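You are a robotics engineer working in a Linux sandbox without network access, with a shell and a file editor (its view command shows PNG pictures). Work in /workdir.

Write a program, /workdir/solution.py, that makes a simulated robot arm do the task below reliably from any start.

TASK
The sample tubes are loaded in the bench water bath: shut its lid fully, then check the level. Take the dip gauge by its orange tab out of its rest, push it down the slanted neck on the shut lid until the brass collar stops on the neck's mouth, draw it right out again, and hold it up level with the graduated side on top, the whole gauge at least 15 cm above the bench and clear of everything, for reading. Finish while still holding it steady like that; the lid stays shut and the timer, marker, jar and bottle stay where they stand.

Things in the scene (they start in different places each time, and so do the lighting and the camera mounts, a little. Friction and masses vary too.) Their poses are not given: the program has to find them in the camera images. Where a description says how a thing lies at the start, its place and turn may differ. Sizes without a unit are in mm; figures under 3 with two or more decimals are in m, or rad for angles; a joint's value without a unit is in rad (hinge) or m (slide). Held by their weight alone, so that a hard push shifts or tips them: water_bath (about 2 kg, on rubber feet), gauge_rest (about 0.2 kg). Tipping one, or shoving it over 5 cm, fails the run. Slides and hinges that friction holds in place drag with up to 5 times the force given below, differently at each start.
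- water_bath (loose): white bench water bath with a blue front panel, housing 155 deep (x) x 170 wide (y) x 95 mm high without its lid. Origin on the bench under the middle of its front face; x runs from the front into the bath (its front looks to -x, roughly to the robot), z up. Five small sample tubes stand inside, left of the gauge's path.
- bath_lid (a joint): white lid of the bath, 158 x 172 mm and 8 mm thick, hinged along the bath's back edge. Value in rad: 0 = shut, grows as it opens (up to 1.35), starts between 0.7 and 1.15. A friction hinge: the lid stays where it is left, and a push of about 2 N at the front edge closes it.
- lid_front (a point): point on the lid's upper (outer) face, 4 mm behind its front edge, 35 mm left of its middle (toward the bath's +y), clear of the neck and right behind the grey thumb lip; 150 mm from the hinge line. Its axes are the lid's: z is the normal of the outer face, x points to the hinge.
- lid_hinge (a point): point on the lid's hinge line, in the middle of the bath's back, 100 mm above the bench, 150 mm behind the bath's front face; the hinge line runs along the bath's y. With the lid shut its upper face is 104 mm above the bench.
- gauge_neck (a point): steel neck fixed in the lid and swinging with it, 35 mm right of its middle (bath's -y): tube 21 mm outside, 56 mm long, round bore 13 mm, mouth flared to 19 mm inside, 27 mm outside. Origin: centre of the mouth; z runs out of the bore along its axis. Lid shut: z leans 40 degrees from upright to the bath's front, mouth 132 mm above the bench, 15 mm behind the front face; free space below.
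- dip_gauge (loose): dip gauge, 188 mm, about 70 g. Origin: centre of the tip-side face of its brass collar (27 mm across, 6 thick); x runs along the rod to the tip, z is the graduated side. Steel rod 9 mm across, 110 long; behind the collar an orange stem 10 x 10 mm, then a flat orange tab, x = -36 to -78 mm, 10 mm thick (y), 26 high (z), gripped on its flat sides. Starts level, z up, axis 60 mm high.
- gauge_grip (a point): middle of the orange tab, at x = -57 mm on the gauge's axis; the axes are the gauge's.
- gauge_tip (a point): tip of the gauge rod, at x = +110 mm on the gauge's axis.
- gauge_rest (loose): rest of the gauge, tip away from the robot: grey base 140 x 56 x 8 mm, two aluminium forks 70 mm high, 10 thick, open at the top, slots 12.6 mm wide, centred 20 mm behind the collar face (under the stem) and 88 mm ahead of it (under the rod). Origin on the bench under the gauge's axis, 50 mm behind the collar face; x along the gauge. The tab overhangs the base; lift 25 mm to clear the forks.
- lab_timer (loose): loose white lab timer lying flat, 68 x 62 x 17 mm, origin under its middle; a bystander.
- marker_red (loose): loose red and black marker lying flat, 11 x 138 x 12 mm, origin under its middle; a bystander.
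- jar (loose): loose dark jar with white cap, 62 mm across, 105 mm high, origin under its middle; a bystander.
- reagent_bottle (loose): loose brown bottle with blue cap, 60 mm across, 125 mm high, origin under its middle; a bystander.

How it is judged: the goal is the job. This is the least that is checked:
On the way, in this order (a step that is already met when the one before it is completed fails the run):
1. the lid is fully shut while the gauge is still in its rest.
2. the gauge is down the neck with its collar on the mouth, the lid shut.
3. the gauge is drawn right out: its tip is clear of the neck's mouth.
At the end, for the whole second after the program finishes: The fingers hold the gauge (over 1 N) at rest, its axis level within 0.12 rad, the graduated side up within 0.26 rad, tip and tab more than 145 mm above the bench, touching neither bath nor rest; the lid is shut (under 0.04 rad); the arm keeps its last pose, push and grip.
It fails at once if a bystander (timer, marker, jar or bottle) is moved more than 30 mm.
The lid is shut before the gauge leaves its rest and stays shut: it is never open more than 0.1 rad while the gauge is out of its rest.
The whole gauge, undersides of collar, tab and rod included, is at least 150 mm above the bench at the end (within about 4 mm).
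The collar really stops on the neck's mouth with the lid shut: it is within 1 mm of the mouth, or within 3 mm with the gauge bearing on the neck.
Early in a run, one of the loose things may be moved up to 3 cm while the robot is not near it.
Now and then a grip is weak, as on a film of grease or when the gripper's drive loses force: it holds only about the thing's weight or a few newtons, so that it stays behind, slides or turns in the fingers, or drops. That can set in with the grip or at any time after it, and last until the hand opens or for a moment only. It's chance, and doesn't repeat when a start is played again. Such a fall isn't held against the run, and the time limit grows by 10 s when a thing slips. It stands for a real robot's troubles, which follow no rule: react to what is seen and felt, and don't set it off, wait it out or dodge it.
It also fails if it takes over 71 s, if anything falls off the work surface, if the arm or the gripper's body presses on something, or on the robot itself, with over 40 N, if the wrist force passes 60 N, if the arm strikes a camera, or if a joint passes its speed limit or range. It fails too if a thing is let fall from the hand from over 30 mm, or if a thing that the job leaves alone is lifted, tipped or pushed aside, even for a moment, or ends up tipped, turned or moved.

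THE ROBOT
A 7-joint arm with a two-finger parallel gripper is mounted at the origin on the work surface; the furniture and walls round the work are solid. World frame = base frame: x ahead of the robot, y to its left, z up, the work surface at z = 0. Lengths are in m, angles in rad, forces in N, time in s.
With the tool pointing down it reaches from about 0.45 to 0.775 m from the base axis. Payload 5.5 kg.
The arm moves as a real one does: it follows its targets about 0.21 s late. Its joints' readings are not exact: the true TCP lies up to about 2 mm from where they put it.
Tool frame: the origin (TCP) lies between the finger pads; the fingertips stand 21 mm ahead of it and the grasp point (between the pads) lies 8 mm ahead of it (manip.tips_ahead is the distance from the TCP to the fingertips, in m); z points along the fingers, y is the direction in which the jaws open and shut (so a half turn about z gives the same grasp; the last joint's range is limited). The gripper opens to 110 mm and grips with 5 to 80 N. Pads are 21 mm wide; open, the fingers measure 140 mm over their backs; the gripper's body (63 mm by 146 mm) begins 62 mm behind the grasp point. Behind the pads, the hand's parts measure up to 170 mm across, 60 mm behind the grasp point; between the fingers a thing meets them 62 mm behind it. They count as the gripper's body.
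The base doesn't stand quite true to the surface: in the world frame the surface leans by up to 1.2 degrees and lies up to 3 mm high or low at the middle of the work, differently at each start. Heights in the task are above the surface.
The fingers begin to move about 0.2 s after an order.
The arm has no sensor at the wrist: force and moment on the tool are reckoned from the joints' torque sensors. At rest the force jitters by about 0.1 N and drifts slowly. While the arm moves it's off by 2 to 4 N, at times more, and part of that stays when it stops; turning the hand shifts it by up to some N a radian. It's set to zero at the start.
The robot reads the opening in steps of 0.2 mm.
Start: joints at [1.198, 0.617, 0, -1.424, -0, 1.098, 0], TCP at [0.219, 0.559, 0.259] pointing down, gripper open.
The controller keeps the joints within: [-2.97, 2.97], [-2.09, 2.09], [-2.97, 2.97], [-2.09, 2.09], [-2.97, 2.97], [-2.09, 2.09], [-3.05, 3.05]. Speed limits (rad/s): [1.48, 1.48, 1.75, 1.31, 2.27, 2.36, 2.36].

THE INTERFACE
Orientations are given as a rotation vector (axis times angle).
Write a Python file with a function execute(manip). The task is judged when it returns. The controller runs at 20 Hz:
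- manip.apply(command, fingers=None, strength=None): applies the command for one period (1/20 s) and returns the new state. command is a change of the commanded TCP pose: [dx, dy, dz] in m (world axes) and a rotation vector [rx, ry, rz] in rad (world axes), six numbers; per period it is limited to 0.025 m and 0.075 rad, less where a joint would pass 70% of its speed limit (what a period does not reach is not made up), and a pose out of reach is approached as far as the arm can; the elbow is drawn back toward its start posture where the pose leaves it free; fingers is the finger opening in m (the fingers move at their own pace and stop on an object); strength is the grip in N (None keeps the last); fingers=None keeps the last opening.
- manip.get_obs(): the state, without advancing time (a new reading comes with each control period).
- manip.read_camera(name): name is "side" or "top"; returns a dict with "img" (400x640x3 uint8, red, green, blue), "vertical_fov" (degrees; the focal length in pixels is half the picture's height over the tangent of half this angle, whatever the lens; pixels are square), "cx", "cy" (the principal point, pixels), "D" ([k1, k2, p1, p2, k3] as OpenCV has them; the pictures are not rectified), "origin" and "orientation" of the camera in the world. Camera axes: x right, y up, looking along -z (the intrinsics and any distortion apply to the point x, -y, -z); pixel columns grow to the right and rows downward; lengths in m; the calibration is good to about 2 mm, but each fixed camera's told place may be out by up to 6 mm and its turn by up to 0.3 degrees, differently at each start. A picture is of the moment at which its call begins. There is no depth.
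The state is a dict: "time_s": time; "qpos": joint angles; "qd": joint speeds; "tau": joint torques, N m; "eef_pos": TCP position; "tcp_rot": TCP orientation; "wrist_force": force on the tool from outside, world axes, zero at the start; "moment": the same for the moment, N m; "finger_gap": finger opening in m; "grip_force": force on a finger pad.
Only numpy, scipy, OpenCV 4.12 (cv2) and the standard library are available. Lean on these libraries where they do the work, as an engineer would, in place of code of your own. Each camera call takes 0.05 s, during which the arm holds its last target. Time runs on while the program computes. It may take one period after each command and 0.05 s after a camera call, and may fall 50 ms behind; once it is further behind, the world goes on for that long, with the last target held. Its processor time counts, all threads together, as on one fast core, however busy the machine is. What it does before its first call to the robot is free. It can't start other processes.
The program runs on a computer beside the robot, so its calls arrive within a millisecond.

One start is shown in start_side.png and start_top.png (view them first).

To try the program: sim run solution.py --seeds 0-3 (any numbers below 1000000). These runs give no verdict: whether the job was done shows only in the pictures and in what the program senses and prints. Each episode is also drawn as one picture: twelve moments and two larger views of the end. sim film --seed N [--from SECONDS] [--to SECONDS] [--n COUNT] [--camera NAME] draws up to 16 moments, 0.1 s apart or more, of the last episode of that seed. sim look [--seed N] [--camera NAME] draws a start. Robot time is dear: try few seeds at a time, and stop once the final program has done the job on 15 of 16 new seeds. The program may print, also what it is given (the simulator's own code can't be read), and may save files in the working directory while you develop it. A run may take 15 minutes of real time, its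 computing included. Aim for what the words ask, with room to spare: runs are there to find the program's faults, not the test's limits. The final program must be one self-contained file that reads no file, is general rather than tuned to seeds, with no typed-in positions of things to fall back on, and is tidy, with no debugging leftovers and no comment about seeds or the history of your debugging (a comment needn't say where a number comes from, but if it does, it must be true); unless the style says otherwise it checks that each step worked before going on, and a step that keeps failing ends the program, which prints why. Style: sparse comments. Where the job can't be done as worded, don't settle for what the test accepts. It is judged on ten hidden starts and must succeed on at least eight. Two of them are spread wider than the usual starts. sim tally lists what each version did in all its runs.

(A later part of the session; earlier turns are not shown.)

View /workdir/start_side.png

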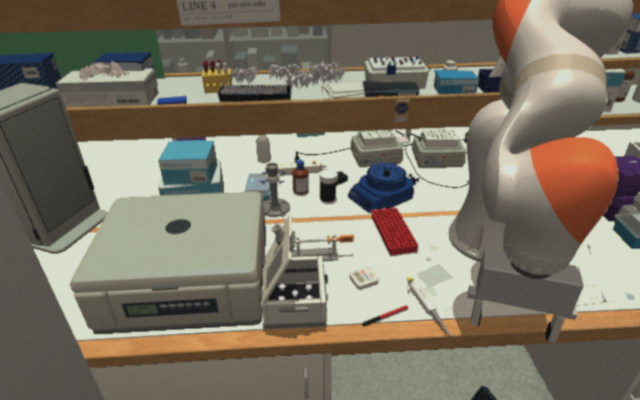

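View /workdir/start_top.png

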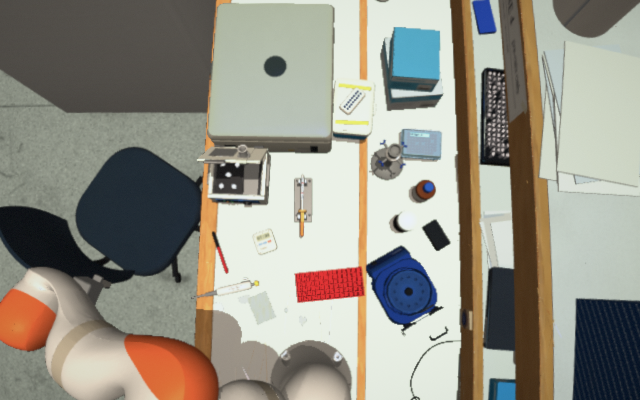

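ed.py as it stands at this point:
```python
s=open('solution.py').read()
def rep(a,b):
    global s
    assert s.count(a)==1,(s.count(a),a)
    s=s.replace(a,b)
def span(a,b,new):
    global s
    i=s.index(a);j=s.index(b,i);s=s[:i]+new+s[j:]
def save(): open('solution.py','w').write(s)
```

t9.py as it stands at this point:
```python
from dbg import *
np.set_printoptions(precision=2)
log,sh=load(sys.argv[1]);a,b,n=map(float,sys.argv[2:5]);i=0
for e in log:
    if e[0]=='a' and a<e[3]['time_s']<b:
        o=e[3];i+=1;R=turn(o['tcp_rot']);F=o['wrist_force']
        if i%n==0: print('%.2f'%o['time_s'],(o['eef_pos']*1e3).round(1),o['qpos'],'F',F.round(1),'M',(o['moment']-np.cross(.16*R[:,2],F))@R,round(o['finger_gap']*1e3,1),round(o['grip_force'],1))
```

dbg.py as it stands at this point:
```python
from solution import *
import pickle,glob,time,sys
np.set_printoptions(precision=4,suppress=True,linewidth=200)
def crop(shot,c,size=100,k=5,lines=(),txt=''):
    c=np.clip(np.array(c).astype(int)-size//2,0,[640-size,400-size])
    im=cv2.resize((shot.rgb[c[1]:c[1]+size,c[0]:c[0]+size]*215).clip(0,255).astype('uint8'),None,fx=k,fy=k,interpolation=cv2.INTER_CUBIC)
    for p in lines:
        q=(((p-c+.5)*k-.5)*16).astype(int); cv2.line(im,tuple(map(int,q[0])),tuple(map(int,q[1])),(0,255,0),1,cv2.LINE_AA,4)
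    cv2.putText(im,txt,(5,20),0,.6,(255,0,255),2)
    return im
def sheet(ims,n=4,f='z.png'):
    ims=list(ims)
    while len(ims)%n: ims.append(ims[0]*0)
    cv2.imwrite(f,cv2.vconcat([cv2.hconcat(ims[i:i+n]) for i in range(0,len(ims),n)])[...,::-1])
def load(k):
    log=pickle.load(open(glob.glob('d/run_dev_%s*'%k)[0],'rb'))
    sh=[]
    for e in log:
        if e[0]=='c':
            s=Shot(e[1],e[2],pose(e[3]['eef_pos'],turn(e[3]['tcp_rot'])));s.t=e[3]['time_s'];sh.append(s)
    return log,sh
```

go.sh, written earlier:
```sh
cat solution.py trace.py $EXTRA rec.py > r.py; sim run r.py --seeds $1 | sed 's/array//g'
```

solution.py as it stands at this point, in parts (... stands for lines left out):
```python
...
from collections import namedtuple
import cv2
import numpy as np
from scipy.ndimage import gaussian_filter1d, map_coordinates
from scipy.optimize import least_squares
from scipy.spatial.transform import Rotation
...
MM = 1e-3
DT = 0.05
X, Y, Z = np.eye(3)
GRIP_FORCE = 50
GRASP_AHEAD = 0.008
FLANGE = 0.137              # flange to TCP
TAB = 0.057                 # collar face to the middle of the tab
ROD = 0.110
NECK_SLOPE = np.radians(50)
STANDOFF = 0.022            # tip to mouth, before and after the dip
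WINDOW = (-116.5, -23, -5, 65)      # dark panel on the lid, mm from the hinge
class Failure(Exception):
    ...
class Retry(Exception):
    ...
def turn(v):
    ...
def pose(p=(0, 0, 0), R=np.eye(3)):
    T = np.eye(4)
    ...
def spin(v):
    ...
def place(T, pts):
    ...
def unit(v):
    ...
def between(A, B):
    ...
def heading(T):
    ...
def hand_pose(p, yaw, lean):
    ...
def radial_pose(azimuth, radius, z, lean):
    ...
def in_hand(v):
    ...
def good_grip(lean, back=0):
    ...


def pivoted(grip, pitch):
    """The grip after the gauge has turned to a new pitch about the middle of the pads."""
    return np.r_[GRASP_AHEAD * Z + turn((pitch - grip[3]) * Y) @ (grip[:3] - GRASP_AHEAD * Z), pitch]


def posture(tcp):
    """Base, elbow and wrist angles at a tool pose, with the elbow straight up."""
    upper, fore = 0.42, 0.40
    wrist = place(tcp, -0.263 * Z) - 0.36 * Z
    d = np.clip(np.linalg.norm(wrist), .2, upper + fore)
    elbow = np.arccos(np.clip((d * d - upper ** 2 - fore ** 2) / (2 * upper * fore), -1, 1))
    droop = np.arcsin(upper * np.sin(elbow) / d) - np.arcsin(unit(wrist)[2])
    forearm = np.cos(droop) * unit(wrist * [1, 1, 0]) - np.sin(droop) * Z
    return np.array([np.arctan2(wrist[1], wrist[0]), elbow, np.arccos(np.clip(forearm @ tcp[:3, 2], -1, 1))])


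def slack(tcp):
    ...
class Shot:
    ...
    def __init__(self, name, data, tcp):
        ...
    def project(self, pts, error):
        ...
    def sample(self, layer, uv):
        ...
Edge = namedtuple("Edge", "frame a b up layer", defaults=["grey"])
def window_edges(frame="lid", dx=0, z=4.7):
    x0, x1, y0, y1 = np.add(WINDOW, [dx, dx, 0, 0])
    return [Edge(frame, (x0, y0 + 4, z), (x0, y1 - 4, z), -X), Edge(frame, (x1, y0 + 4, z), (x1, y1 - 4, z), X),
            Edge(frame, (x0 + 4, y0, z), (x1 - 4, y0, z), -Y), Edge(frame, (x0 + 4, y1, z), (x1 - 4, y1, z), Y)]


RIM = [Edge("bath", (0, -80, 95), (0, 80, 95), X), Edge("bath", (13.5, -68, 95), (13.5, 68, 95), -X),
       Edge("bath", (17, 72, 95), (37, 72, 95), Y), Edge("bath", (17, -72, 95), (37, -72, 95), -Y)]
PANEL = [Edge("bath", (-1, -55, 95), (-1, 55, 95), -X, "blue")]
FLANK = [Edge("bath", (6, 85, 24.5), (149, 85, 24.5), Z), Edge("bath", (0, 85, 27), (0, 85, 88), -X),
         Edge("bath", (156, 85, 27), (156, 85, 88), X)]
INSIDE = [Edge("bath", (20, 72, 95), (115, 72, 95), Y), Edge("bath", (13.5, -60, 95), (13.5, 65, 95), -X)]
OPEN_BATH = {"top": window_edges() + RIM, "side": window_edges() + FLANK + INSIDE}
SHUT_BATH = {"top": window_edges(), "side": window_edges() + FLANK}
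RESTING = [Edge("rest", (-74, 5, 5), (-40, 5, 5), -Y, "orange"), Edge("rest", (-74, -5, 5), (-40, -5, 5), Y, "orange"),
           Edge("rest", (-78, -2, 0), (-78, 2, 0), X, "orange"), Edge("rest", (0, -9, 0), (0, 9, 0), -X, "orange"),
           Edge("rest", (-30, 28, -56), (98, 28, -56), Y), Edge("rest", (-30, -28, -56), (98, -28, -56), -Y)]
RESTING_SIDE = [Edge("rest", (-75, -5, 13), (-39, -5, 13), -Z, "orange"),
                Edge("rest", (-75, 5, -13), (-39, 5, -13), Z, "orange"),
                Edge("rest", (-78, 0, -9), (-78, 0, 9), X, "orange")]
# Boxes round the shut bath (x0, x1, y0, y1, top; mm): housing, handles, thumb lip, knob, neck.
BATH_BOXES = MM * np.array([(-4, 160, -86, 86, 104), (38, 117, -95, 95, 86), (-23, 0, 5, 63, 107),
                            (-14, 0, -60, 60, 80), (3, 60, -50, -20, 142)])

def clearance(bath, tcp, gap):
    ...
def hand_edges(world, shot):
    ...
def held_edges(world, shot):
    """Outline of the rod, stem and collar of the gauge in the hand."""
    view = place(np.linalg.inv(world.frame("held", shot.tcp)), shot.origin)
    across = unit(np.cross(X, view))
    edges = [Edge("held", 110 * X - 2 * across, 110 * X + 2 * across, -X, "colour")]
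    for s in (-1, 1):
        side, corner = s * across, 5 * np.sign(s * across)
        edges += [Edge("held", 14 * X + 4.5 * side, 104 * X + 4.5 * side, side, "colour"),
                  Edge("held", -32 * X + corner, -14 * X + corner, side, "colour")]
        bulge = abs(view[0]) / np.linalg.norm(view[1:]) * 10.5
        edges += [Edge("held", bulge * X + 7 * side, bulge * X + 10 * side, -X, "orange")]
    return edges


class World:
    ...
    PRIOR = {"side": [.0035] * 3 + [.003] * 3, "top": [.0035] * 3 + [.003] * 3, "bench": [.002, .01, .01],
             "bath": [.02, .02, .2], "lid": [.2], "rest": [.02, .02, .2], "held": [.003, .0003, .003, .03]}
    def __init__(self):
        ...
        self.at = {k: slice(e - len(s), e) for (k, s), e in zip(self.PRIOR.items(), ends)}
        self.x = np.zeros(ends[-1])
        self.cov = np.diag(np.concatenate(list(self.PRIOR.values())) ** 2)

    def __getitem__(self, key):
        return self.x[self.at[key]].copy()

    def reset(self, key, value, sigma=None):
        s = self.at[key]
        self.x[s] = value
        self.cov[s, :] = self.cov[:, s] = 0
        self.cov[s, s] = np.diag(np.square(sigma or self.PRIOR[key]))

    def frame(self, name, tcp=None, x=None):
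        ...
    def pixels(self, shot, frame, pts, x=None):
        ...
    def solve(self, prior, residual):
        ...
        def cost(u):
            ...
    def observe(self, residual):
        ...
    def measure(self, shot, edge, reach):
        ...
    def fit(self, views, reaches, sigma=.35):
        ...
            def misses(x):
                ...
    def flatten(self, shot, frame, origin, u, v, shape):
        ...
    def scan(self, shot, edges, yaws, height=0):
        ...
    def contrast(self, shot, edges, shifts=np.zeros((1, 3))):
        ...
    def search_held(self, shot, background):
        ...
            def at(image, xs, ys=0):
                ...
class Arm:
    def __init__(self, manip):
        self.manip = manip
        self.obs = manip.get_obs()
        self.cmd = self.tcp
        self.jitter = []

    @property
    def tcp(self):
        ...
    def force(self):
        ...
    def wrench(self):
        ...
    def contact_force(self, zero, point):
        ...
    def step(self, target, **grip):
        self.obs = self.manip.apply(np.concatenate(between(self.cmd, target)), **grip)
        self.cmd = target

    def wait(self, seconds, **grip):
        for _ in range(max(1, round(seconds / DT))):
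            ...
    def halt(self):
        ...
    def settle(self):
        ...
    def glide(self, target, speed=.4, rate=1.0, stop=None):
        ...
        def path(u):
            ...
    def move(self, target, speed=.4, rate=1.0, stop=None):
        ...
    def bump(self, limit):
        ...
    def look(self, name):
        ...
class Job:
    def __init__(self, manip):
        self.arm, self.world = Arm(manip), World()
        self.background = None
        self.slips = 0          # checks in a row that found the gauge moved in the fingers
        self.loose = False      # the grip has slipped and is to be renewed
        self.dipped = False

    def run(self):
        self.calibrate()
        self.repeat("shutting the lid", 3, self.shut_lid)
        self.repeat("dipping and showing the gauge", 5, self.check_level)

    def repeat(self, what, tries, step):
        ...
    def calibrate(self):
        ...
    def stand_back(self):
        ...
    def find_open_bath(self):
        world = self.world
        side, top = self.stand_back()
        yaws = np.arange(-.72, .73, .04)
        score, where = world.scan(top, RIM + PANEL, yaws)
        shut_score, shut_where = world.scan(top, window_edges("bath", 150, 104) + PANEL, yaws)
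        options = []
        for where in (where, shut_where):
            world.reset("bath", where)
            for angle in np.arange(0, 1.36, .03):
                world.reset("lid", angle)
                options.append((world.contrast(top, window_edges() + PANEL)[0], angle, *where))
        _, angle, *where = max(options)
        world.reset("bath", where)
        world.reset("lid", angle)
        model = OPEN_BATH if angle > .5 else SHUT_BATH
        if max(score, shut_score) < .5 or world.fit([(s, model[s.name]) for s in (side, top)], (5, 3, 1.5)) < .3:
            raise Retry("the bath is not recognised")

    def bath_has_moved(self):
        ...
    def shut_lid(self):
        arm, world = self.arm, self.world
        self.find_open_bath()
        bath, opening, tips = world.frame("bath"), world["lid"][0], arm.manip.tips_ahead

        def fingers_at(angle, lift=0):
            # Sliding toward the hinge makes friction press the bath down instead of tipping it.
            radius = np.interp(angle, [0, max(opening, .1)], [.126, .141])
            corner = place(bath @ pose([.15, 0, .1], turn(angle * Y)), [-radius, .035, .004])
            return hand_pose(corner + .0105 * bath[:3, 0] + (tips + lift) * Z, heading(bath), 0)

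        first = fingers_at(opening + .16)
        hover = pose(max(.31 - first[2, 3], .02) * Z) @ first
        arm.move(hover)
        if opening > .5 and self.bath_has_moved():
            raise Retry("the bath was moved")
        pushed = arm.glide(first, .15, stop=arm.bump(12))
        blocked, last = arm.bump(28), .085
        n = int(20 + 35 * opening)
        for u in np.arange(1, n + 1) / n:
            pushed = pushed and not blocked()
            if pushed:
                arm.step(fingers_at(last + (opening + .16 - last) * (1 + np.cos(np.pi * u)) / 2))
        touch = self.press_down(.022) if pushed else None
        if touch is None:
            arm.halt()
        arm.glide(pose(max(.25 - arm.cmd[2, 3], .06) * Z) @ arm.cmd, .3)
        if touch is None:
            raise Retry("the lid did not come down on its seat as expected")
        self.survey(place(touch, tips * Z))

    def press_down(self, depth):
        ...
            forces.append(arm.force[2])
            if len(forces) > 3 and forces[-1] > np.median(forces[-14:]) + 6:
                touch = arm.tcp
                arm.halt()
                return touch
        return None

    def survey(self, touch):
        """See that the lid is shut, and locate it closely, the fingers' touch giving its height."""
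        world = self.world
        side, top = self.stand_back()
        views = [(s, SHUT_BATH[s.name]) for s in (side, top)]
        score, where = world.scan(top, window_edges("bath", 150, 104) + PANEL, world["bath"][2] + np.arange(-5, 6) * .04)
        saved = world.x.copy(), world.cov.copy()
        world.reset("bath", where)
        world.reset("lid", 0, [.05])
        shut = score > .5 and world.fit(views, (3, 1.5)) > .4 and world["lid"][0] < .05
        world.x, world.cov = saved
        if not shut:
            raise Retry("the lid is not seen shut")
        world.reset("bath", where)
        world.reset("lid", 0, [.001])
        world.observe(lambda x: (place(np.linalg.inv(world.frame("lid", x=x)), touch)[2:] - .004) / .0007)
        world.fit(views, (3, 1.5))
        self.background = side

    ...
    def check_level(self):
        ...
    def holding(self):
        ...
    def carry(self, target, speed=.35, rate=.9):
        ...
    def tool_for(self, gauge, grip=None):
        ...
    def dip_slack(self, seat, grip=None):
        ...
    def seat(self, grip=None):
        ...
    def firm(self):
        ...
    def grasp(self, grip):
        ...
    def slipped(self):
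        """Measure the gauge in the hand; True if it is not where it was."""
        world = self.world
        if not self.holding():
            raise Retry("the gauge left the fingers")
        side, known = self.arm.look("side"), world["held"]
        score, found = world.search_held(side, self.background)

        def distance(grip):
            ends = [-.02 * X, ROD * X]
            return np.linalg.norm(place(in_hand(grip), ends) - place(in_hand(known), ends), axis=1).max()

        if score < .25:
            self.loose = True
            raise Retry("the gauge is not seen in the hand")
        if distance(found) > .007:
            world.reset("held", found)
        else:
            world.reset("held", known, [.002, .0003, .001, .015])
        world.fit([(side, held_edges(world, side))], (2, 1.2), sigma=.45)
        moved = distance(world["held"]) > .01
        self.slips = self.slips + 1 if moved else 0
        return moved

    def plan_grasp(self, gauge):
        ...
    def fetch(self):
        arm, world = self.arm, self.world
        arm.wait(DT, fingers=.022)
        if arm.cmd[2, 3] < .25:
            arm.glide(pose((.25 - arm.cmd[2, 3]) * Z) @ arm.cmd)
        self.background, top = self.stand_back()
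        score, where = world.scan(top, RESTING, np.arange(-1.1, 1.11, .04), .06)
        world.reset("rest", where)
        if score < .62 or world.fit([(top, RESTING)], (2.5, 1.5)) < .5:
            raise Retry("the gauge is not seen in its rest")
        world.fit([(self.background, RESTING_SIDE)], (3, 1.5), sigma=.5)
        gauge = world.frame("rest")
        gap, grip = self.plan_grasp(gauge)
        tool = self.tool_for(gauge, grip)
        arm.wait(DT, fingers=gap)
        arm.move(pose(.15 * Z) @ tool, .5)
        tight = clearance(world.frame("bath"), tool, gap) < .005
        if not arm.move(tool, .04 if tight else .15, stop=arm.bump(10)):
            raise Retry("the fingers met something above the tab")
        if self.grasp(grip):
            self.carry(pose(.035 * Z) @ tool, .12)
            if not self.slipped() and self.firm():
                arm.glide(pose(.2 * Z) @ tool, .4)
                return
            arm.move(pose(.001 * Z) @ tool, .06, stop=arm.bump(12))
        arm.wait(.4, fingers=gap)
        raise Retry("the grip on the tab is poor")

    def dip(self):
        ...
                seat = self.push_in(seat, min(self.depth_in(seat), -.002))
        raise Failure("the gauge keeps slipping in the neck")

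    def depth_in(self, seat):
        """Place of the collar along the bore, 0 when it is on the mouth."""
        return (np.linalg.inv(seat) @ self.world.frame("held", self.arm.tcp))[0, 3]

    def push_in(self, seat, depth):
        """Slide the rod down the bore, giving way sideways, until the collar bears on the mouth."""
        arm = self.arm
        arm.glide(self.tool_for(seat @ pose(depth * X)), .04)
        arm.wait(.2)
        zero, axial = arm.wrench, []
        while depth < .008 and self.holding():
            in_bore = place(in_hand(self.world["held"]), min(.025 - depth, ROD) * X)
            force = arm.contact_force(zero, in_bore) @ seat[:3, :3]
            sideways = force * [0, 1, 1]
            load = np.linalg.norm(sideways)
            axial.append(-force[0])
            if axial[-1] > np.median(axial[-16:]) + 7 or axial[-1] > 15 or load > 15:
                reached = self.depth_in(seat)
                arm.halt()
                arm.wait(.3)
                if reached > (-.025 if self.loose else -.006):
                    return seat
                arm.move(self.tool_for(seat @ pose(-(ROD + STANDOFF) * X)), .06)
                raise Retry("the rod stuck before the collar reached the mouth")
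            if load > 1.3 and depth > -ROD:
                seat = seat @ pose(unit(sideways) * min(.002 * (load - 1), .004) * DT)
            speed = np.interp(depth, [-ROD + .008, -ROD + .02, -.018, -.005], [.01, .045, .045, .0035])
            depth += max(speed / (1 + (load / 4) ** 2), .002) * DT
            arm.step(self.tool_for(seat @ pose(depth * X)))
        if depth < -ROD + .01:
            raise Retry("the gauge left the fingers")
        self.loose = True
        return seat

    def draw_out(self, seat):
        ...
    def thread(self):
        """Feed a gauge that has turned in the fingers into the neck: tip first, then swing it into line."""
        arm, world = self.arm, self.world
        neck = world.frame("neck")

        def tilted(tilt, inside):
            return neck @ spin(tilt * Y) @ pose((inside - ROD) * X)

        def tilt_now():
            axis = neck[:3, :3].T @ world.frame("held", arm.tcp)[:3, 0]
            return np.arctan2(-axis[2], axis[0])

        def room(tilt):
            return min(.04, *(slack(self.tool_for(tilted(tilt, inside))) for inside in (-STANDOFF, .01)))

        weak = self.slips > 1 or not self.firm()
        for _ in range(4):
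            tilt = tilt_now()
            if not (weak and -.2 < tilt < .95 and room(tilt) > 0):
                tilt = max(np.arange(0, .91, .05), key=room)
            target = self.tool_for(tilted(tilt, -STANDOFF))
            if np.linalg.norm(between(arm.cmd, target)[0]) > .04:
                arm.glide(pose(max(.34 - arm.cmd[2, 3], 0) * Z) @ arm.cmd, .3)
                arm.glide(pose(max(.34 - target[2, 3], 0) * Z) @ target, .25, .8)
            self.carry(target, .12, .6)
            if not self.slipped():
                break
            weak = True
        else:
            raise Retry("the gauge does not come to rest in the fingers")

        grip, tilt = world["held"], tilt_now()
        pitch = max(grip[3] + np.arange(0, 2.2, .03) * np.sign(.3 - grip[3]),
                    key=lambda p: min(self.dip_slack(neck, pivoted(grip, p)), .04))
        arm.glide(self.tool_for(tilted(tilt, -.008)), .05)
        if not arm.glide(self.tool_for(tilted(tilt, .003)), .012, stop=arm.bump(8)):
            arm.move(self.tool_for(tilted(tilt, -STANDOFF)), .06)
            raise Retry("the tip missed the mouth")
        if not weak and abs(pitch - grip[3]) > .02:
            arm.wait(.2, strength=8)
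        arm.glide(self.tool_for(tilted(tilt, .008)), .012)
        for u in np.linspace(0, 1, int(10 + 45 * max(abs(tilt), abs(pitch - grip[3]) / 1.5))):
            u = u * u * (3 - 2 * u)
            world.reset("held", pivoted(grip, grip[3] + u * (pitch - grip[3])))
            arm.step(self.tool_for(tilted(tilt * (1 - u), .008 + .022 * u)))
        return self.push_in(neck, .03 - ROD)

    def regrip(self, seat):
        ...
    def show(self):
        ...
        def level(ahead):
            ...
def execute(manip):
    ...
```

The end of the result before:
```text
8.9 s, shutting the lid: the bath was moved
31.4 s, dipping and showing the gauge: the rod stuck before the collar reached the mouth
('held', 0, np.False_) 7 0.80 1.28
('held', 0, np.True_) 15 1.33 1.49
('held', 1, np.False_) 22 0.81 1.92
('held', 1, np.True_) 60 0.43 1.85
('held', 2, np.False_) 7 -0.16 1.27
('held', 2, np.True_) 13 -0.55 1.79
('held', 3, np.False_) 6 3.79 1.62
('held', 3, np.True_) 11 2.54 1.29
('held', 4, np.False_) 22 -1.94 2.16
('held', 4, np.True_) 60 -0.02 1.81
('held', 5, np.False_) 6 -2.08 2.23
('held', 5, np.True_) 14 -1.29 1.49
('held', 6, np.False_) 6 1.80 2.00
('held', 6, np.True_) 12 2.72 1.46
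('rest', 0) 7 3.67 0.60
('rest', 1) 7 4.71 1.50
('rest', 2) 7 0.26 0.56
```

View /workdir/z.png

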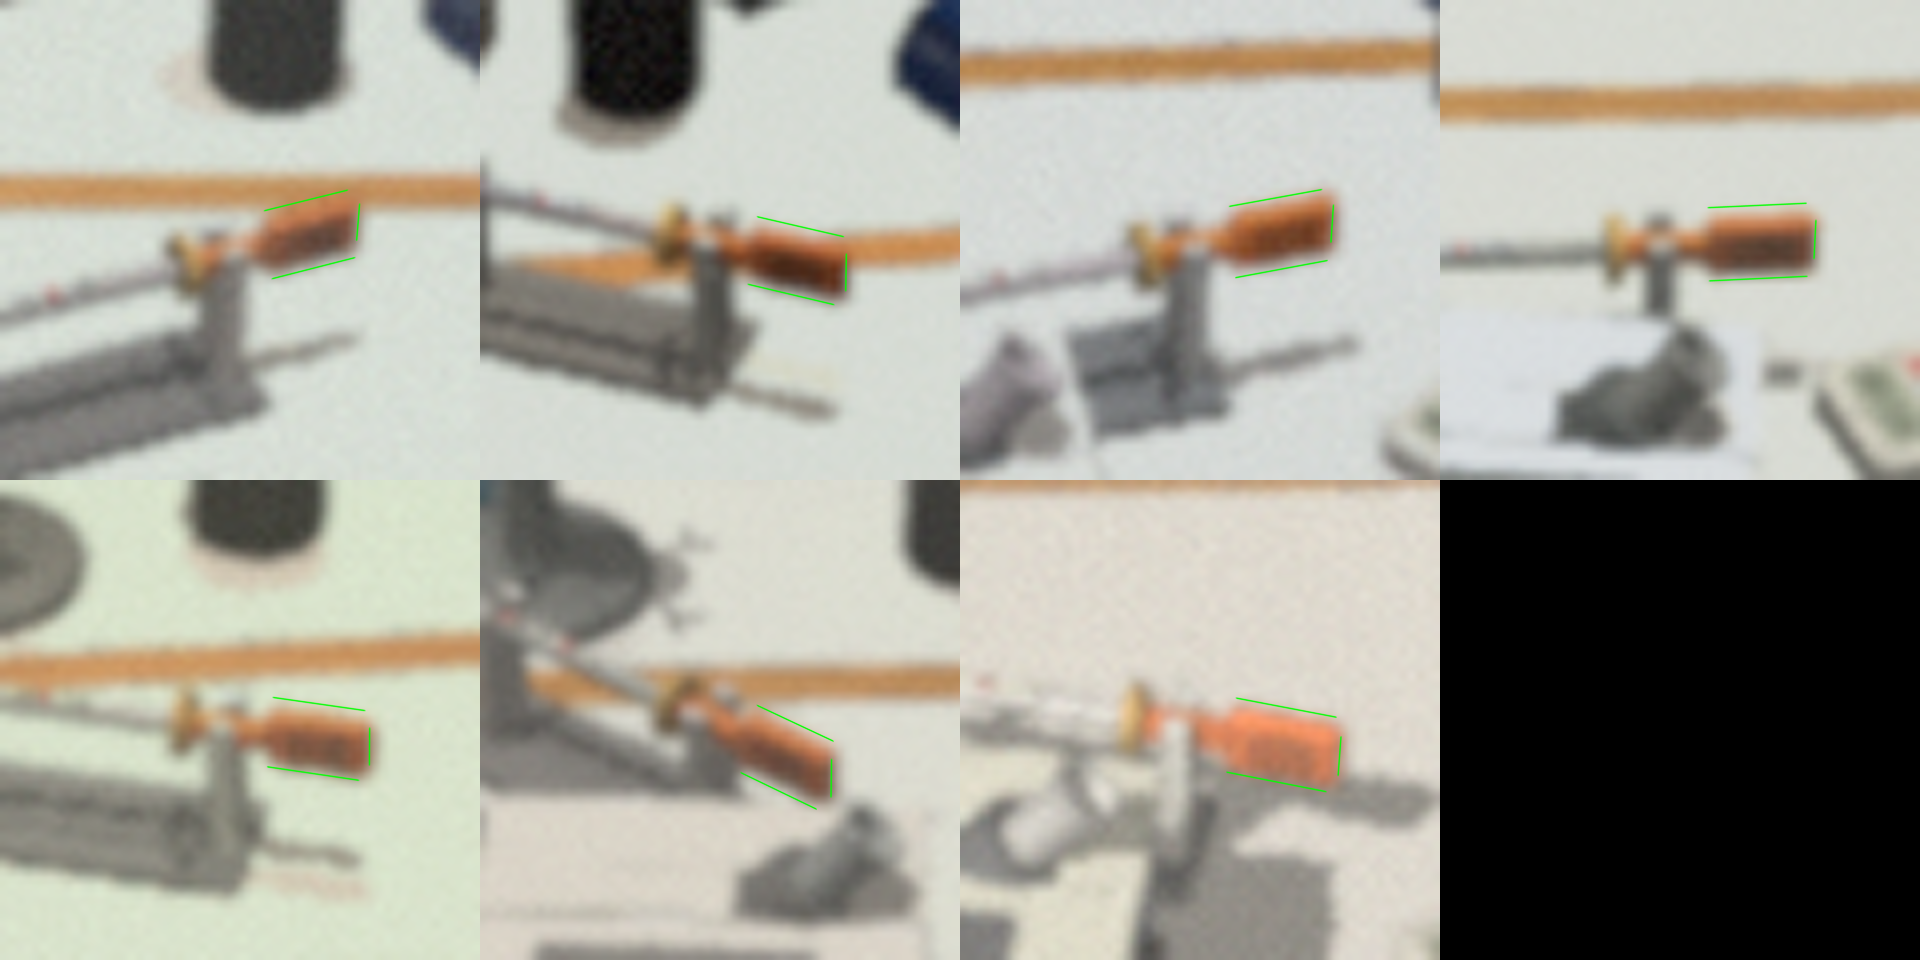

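```bash
cd /workdir; cat > e3.py <<'E'
from ed import *
span("RESTING_SIDE =","# Boxes",'''RESTING_SIDE = [Edge("rest", (-74, -3, 11.2), (-40, -3, 11.2), -Z, "colour"),
                Edge("rest", (-74, 3, -11.2), (-40, 3, -11.2), Z, "colour"),
                Edge("rest", (-78, 0, -8), (-78, 0, 8), X, "orange")]
''')
rep("110 * X - 2 * across, 110 * X + 2 * across","109 * X - 2 * across, 109 * X + 2 * across")
rep("5 * np.sign(s * across)","4.3 * np.sign(s * across)")
rep("np.linalg.norm(view[1:]) * 10.5","np.linalg.norm(view[1:]) * 10.5 - 2.6")
rep('''    def reset(self, key''','''    def copy(self):
        other = World()
        other.x, other.cov = self.x.copy(), self.cov.copy()
        return other

    def reset(self, key''')
rep('''        self.calibrate()
''','''        self.calibrate()
        self.calibrated = self.world
''')
rep("        self.background = None\n","        self.calibrated = self.background = None\n")
rep('''        arm, world = self.arm, self.world
        self.find_open_bath()
''','''        self.world = self.calibrated.copy()
        arm, world = self.arm, self.world
        self.find_open_bath()
''')
rep('''        saved = world.x.copy(), world.cov.copy()
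        world.reset("bath", where)
        world.reset("lid", 0, [.05])
        shut = score > .5 and world.fit(views, (3, 1.5)) > .4 and world["lid"][0] < .05
        world.x, world.cov = saved
        if not shut:
            raise Retry("the lid is not seen shut")
        world.reset("bath", where)
''','''        world.reset("bath", where)
        if score < .5 or not self.lid_is_shut(views):
            raise Retry("the lid is not seen shut")
''')
rep('''    def survey(self''','''    def lid_is_shut(self, views):
        trial = self.world.copy()
        trial.reset("lid", 0, [.05])
        return trial.fit(views, (3, 1.5)) > .35 and trial["lid"][0] < .035

    def survey(self''')
rep('self.repeat("shutting the lid", 3,','self.repeat("shutting the lid", 4,')
rep("        self.jitter = []\n","        self.jitter = []\n        self.least_grip = 0.0\n")
rep('''        self.cmd = target

    def wait''','''        self.cmd = target
        self.least_grip = min(self.least_grip, self.obs["grip_force"])

    def wait''')
rep('''        side, known = self.arm.look("side"), world["held"]
''','''        side, known = self.arm.look("side"), world["held"]
        self.arm.least_grip = self.arm.obs["grip_force"]
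''')
rep('''        zero, axial = arm.wrench, []
        while depth < .008 and self.holding():
''','''        zero, axial, entering = arm.wrench, [], depth < -ROD
        while depth < .008 and self.holding():
            if entering and (arm.least_grip < .6 * GRIP_FORCE or depth > .006 - ROD):
                entering = False
                if self.has_turned():
                    self.back_off(seat, "the gauge slipped on its way to the mouth")
''')
rep('''                arm.move(self.tool_for(seat @ pose(-(ROD + STANDOFF) * X)), .06)
                raise Retry("the rod stuck before the collar reached the mouth")
''','''                self.back_off(seat, "the rod stuck before the collar reached the mouth")
''')
rep('''            arm.move(self.tool_for(tilted(tilt, -STANDOFF)), .06)
            raise Retry("the tip missed the mouth")
''','''            self.back_off(tilted(tilt, ROD), "the tip missed the mouth")
''')
rep('''    def push_in(self''','''    def has_turned(self):
        """A quick look for a turn that would put the tip beside the mouth."""
        if self.arm.least_grip < .6 * GRIP_FORCE:
            return True
        _, found = self.world.search_held(self.arm.look("side"), self.background)
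        return apart(found, self.world["held"]) > .0075

    def back_off(self, seat, why):
        self.arm.move(self.tool_for(seat @ pose(-(ROD + STANDOFF) * X)), .08)
        raise Retry(why)

    def push_in(self''')
span("\n        def distance(grip):","        if score < .25","")
rep("if distance(found) > .007:","if apart(found, known) > .007:")
rep('distance(world["held"]) > .01','apart(world["held"], known) > .01')
rep('''def posture(''','''def apart(grip, other):
    """The most that stem or tip differ between two grips."""
    ends = [-.02 * X, ROD * X]
    return np.linalg.norm(place(in_hand(grip), ends) - place(in_hand(other), ends), axis=1).max()


def posture(''')
save()
E
python3 e3.py; cat > inj.py <<'E'

# dev only: weaken the grip at a chosen phase; scenario picked from the camera origin
import json
_SC=json.load(open('/workdir/inj.json'))
class Inj:
    def __init__(s,m):
        s.m=m;s.tips_ahead=m.tips_ahead;s.on=False;s.t0=None;s.done=False;s.st=50
        s.sc=_SC.get('%05d'%int(m.read_camera('top')['origin'][0]*1e5),['none',0,0,0]);print('scenario',s.sc);_I.append(s)
    def fix(s,o):
        if s.on and s.sc[3]=='grease' and o['grip_force']>1: o=dict(o,grip_force=float(s.st))
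        return o
    def get_obs(s): return s.fix(s.m.get_obs())
    def read_camera(s,n): return s.m.read_camera(n)
    def apply(s,c,fingers=None,strength=None):
        t=s.m.get_obs()['time_s']
        if strength is not None: s.st=strength
        if not s.done and s.t0 is not None and t>s.t0+s.sc[1]: s.on=s.done=True;s.t1=t;print('  inject',round(t,1))
        if s.on and (t>s.t1+s.sc[2] or fingers):
            s.on=False
            if s.sc[3]=='drop' and not fingers: fingers=0
        if s.on and s.sc[3]=='drop': fingers=.013
        return s.fix(s.m.apply(c,fingers=fingers,strength=5 if s.on else s.st))
_I=[]
def _hook(name):
    f=getattr(Job,name)
    def g(s,*a,**k):
        if _I[0].sc[0]==name and _I[0].t0 is None: _I[0].t0=s.arm.obs['time_s']
        return f(s,*a,**k)
    setattr(Job,name,g)
for n in('dip','push_in','draw_out','show'): _hook(n)
_ex0=execute
def execute(m): _ex0(Inj(m))
E
cat > inj.json <<'E'
{"35733":["dip",0.3,99,"drive"],"34361":["show",0.8,99,"grease"],"32588":["dip",0.2,0.4,"grease"],"31044":["push_in",3.5,99,"grease"],"33885":["draw_out",0.4,99,"drive"],"36216":["dip",1.0,0.6,"drop"]}
E
EXTRA=inj.py sh go.sh 0,1,3,4,6,7,10 | grep -v -e drawn -e "fit (" -e press_down
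```

```text
seed 0: ran (52.53 s, 0.28 s of it while the program computed)
  peaks (forces smoothed over 0.04 s; joint_speed as a share of its limit): {'wrist_N': 26.0, 'joint_speed': 0.62}
  printed:
    scenario ['draw_out', 0.4, 99, 'drive']
      16.3 plan_grasp ((0.032, ([0.   , 0.   , 0.008, 0.06 ])), ([ 0.4802, -0.1029, -0.0136]), 'clear 90.4')
      21.2 grasp (True, 0.06)
      22.2 slipped (False, 1.9, ([-0.0012,  0.    ,  0.0082,  0.0661]), 50)
      24.8 slipped (False, 1.62, ([-0.0024,  0.    ,  0.0083,  0.0541]), 50)
      33.1 push_in ('yield', ([0.533 , 0.6273]), 'depth 1.8', ([ 0.09,  0.97,  0.08, -1.22,  0.11,  1.76,  0.19]))
      inject 33.6
      33.7 draw_out False
      37.5 push_in ('yield', ([ 0.0297, -0.1975]), 'depth 2.0', ([ 0.09,  0.97,  0.08, -1.22,  0.1 ,  1.76,  0.19]))
      39.1 grasp (True, 0.1)
      43.4 push_in ('yield', ([-0.,  0.]), 'depth 7.3', ([ 0.09,  0.96,  0.08, -1.24,  0.1 ,  1.71,  0.19]))
      45.0 grasp (True, 0.1)
      47.4 push_in ('yield', ([-0.015 , -0.0632]), 'depth -0.8', ([ 0.09,  0.94,  0.08, -1.25,  0.1 ,  1.71,  0.19]))
      51.1 slipped (False, 1.82, ([-0.0012,  0.    ,  0.0085,  0.0839]), 50)
      51.1 run DONE
    log /workdir/d/run_dev_33885.pkl t 51.225
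seed 1: ran (29.82 s, 0.38 s of it while the program computed)
  peaks (forces smoothed over 0.04 s; joint_speed as a share of its limit): {'wrist_N': 17.81, 'joint_speed': 0.62}
  printed:
    scenario ['dip', 1.0, 0.6, 'drop']
      17.5 plan_grasp ((0.016, ([0.   , 0.   , 0.008, 0.1  ])), ([0.5643, 0.1386, 0.4155]), 'clear 6.3')
      21.7 grasp (True, 0.1)
      22.7 slipped (False, 1.45, ([ 0.0015, -0.    ,  0.0075,  0.0832]), 50)
      inject 24.4
    25.5 s, dipping and showing the gauge: the gauge left the fingers
    27.9 s, dipping and showing the gauge: the gauge is not seen in its rest
    28.1 s, dipping and showing the gauge: the gauge is not seen in its rest
    28.2 s, dipping and showing the gauge: the gauge is not seen in its rest
    28.4 s, dipping and showing the gauge: the gauge is not seen in its rest
    Stopped: dipping and showing the gauge failed 5 times
    log /workdir/d/run_dev_36216.pkl t 28.525
seed 3: ran (38.98 s, 0.38 s of it while the program computed)
  peaks (forces smoothed over 0.04 s; joint_speed as a share of its limit): {'wrist_N': 19.58, 'joint_speed': 0.62}
  printed:
    scenario ['push_in', 3.5, 99, 'grease']
      18.2 plan_grasp ((0.032, ([0.   , 0.   , 0.008, 0.1  ])), ([ 0.4898,  0.1843, -0.0713]), 'clear 98.1')
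      22.7 grasp (True, 0.1)
      23.6 slipped (False, 1.96, ([0.0001, 0.    , 0.0083, 0.1047]), 50)
      26.3 slipped (False, 1.8, ([0.002 , 0.    , 0.0083, 0.1001]), 50)
      inject 29.9
      33.9 push_in ('yield', ([-0.0357, -0.1114]), 'depth -0.6', ([-0.11,  0.94, -0.06, -1.27, -0.08,  1.68, -0.17]))
      37.5 slipped (False, 1.78, ([ 0.0005, -0.    ,  0.0082,  0.1007]), 50)
      37.5 run DONE
    log /workdir/d/run_dev_31044.pkl t 37.675
seed 4: ran (41.53 s, 0.33 s of it while the program computed)
  peaks (forces smoothed over 0.04 s; joint_speed as a share of its limit): {'wrist_N': 14.58, 'joint_speed': 0.62}
  printed:
    scenario ['dip', 0.3, 99, 'drive']
      15.8 plan_grasp ((0.032, ([0.   , 0.   , 0.008, 0.1  ])), ([ 0.5332, -0.0164,  0.3932]), 'clear 128.8')
      20.5 grasp (True, 0.1)
      21.4 slipped (False, 1.78, ([0.001 , 0.    , 0.0084, 0.1082]), 50)
      inject 22.5
      24.1 slipped (False, 1.64, ([ 0.0002, -0.    ,  0.0076,  0.1044]), 5)
      24.7 slipped (False, 1.74, ([-0.0003, -0.    ,  0.0074,  0.107 ]), 5)
      32.6 push_in ('yield', ([-0.0517, -0.3858]), 'depth 0.5', ([ 0.3 ,  1.09,  0.06, -0.96,  0.08,  1.85,  0.19]))
      34.0 grasp (True, 0.1)
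      36.4 push_in ('yield', ([-0.0053, -0.0794]), 'depth -0.9', ([ 0.3 ,  1.09,  0.06, -0.96,  0.08,  1.86,  0.19]))
      40.1 slipped (False, 1.78, ([0.0005, 0.    , 0.0084, 0.0872]), 50)
      40.1 run DONE
    log /workdir/d/run_dev_35733.pkl t 40.225
seed 6: ran (37.57 s, 0.37 s of it while the program computed)
  peaks (forces smoothed over 0.04 s; joint_speed as a share of its limit): {'wrist_N': 18.61, 'joint_speed': 0.63}
  printed:
    scenario ['show', 0.8, 99, 'grease']
      16.4 plan_grasp ((0.032, ([0.   , 0.   , 0.008, 0.1  ])), ([0.506 , 0.0502, 0.228 ]), 'clear 82.9')
      20.8 grasp (True, 0.1)
      21.8 slipped (False, 1.81, ([0.0011, 0.    , 0.0082, 0.1056]), 50)
      24.5 slipped (False, 1.74, ([0.0008, 0.    , 0.0084, 0.099 ]), 50)
      32.4 push_in ('yield', ([-1.2448, -0.6169]), 'depth 0.0', ([ 0.25,  1.1 ,  0.06, -0.94,  0.08,  1.87,  0.18]))
      inject 35.0
      36.1 slipped (False, 1.78, ([0.001 , 0.0001, 0.0087, 0.1163]), 50)
      36.1 run DONE
    log /workdir/d/run_dev_34361.pkl t 36.2667
seed 7: ran (37.48 s, 0.33 s of it while the program computed)
  peaks (forces smoothed over 0.04 s; joint_speed as a share of its limit): {'wrist_N': 15.6, 'joint_speed': 0.63}
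  printed:
    scenario ['dip', 0.2, 0.4, 'grease']
      16.5 plan_grasp ((0.032, ([0.   , 0.   , 0.008, 0.1  ])), ([0.5364, 0.0238, 0.0399]), 'clear 29.8')
      21.0 grasp (True, 0.1)
      21.9 slipped (False, 1.75, ([0.    , 0.    , 0.0083, 0.1028]), 50)
      inject 22.9
      24.6 slipped (False, 1.51, ([ 0.0009, -0.    ,  0.0079,  0.0983]), 50)
      32.4 push_in ('yield', ([ 0.0023, -0.0398]), 'depth 0.4', ([ 0.15,  0.97,  0.12, -1.2 ,  0.16,  1.7 ,  0.32]))
      36.0 slipped (False, 1.65, ([ 0.0008, -0.    ,  0.0083,  0.1089]), 50)
      36.0 run DONE
    log /workdir/d/run_dev_32588.pkl t 36.175
seed 10: ran (40.19 s, 0.34 s of it while the program computed)
  peaks (forces smoothed over 0.04 s; joint_speed as a share of its limit): {'wrist_N': 22.35, 'joint_speed': 0.63}
  printed:
    scenario ['none', 0, 0, 0]
      17.8 plan_grasp ((0.032, ([0.   , 0.   , 0.008, 0.1  ])), ([ 0.5356,  0.2219, -0.3823]), 'clear 211.6')
      22.7 grasp (True, 0.1)
      23.6 slipped (False, 1.13, ([-0.0006,  0.    ,  0.0081,  0.1151]), 50)
      26.8 slipped (False, 1.6, ([-0.0011,  0.    ,  0.0084,  0.1121]), 50)
      35.1 push_in ('yield', ([-0.9186, -0.9341]), 'depth 1.6', ([-0.18,  0.88, -0.13, -1.39, -0.18,  1.6 , -0.34]))
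      38.7 slipped (False, 1.55, ([-0.0001,  0.    ,  0.0078,  0.1065]), 50)
      38.7 run DONE
    log /workdir/d/run_dev_34750.pkl t 38.8917
7 run
```

```bash
cd /workdir; python3 t9.py 33885 36.8 43.6 4; cat > t15.py <<'E'
from dbg import *
w=World();ims=[]
for k in sys.argv[1:]:
    log,sh=load(k)
    ims+=[crop(s,w.pixels(s,'bench',np.array([[.48,.06,.05]]))[0],160,5) for s in sh[-2:]]
sheet(ims,2)
E
python3 t15.py 36216
```

View /workdir/z.png

```text
36.98 [473.8 103.7 186.8] [ 0.09  0.97  0.08 -1.22  0.1   1.76  0.19] F [-1.2 -3.1  0.3] M [ 0.   -1.07 -0.17] 10.1 5.0
37.17 [474.  103.7 186.5] [ 0.09  0.97  0.08 -1.22  0.1   1.76  0.19] F [-5.1 -4.   4.6] M [ 0.03 -0.87 -0.17] 10.1 5.0
37.38 [473.9 103.7 186.6] [ 0.09  0.97  0.08 -1.22  0.1   1.76  0.19] F [-0.8 -4.4 -0.4] M [ 0.05 -1.04 -0.16] 10.1 5.0
37.58 [473.9 103.7 186.6] [ 0.09  0.97  0.08 -1.22  0.1   1.76  0.19] F [ 0.6 -4.1 -2.2] M [ 0.04 -1.09 -0.17] 9.8 50.0
37.77 [473.9 103.7 186.6] [ 0.09  0.97  0.08 -1.22  0.1   1.76  0.19] F [ 1.3 -4.1 -2.2] M [ 0.04 -1.13 -0.17] 30.0 0.0
37.98 [473.9 103.7 186.6] [ 0.09  0.97  0.08 -1.22  0.1   1.76  0.19] F [ 1.3 -4.1 -2.2] M [ 0.03 -1.13 -0.17] 35.8 0.0
38.17 [473.7 103.7 186.6] [ 0.09  0.97  0.08 -1.22  0.1   1.75  0.19] F [ 2.1 -5.  -2.7] M [ 0.04 -1.08 -0.21] 36.0 0.0
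38.38 [473.2 103.8 187.1] [ 0.09  0.95  0.08 -1.25  0.1   1.72  0.19] F [ 2.8 -3.8 -2.3] M [ 0.05 -1.12 -0.22] 36.0 0.0
38.58 [473.1 103.8 187.2] [ 0.09  0.94  0.08 -1.26  0.1   1.71  0.19] F [ 2.6 -3.5 -2.9] M [ 0.03 -1.1  -0.22] 36.0 0.0
38.77 [473.  103.8 187.3] [ 0.09  0.94  0.08 -1.26  0.1   1.71  0.19] F [ 2.4 -3.4 -3.3] M [ 0.01 -1.1  -0.22] 36.0 0.0
38.98 [473.  103.8 187.2] [ 0.09  0.94  0.08 -1.26  0.1   1.71  0.19] F [ 2.5 -3.3 -3.4] M [ 0.02 -1.1  -0.23] 11.2 0.0
39.17 [473.  103.8 187.2] [ 0.09  0.94  0.08 -1.26  0.1   1.71  0.19] F [ 2.4 -3.2 -3.1] M [ 0.03 -1.09 -0.21] 9.8 50.0
39.38 [472.3 103.8 188.1] [ 0.09  0.94  0.08 -1.26  0.1   1.71  0.19] F [ 2.4 -2.  -4. ] M [-0.   -1.09 -0.2 ] 9.8 50.0
39.58 [470.9 103.9 189.8] [ 0.09  0.93  0.08 -1.27  0.1   1.71  0.19] F [ 1.8 -2.2 -4.6] M [-0.   -1.02 -0.21] 9.8 50.0
39.77 [470.6 103.9 190.1] [ 0.09  0.93  0.08 -1.27  0.1   1.71  0.19] F [ 1.8 -2.3 -3.2] M [ 0.   -1.09 -0.17] 9.8 28.1
39.98 [471.  103.9 189.7] [ 0.09  0.93  0.08 -1.27  0.1   1.71  0.19] F [ 2.1 -2.1 -3.6] M [-0.01 -1.11 -0.18] 10.1 5.2
40.17 [471.4 103.9 189.2] [ 0.09  0.93  0.08 -1.26  0.1   1.71  0.19] F [ 2.  -2.  -3.6] M [-0.01 -1.11 -0.19] 10.1 5.2
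40.38 [471.8 103.8 188.7] [ 0.09  0.94  0.08 -1.26  0.1   1.71  0.19] F [ 1.9 -2.3 -3.5] M [-0.02 -1.11 -0.19] 10.1 5.2
40.58 [472.2 103.8 188.2] [ 0.09  0.94  0.08 -1.26  0.1   1.71  0.19] F [ 1.9 -1.4 -3.1] M [-0.02 -1.11 -0.15] 10.1 5.2
40.77 [472.6 103.8 187.7] [ 0.09  0.94  0.08 -1.26  0.1   1.71  0.19] F [ 1.4 -1.5 -3. ] M [-0.04 -1.1  -0.15] 10.1 5.2
40.98 [473.  103.8 187.2] [ 0.09  0.94  0.08 -1.26  0.1   1.71  0.19] F [ 0.2 -1.5 -1.9] M [-0.03 -1.07 -0.1 ] 10.1 5.2
41.17 [473.5 103.8 186.7] [ 0.09  0.94  0.08 -1.26  0.1   1.71  0.19] F [ 1.1 -1.8 -2.6] M [-0.02 -1.08 -0.16] 10.1 5.2
41.38 [473.9 103.7 186.2] [ 0.09  0.94  0.08 -1.25  0.1   1.71  0.19] F [ 1.2 -2.2 -2.7] M [-0.01 -1.09 -0.18] 10.1 5.2
41.58 [474.3 103.7 185.7] [ 0.09  0.95  0.08 -1.25  0.1   1.71  0.19] F [ 0.8 -1.4 -2.9] M [-0.05 -1.08 -0.15] 10.1 5.2
41.77 [474.8 103.7 185.1] [ 0.09  0.95  0.08 -1.25  0.1   1.71  0.19] F [ 0.8 -1.8 -3. ] M [-0.04 -1.09 -0.15] 10.1 5.2
41.98 [475.2 103.7 184.6] [ 0.09  0.95  0.08 -1.25  0.1   1.71  0.19] F [ 1.2 -2.3 -2.9] M [-0.02 -1.08 -0.17] 10.1 5.2
42.17 [475.6 103.6 184.1] [ 0.09  0.95  0.08 -1.25  0.1   1.71  0.19] F [ 1.5 -3.  -3.7] M [-0.03 -1.09 -0.21] 10.1 5.2
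42.38 [476.1 103.6 183.6] [ 0.09  0.95  0.08 -1.24  0.1   1.71  0.19] F [ 1.  -3.5 -3.3] M [-0.03 -1.09 -0.19] 10.1 5.2
42.58 [476.5 103.6 183. ] [ 0.09  0.95  0.08 -1.24  0.1   1.71  0.19] F [ 1.  -3.8 -2.6] M [ 0.01 -1.08 -0.17] 10.1 5.2
42.77 [476.9 103.6 182.5] [ 0.09  0.95  0.08 -1.24  0.1   1.71  0.19] F [ 1.9 -3.5 -3. ] M [ 0.02 -1.07 -0.21] 10.1 5.2
42.98 [477.4 103.6 182. ] [ 0.09  0.96  0.08 -1.24  0.1   1.71  0.19] F [ 1.4 -3.3 -2.8] M [-0.   -1.08 -0.18] 10.1 5.2
43.17 [477.8 103.5 181.5] [ 0.09  0.96  0.08 -1.24  0.1   1.71  0.19] F [ 1.6 -3.6 -2.4] M [ 0.02 -1.06 -0.17] 10.1 5.2
43.38 [478.2 103.5 181. ] [ 0.09  0.96  0.08 -1.24  0.1   1.71  0.19] F [ 1.1 -2.6 -3. ] M [-0.02 -1.09 -0.16] 10.1 5.2
43.58 [478.6 103.5 180.5] [ 0.09  0.96  0.08 -1.23  0.1   1.71  0.19] F [ 0.7 -2.8 -2.8] M [-0.02 -1.07 -0.14] 10.1 5.2
```

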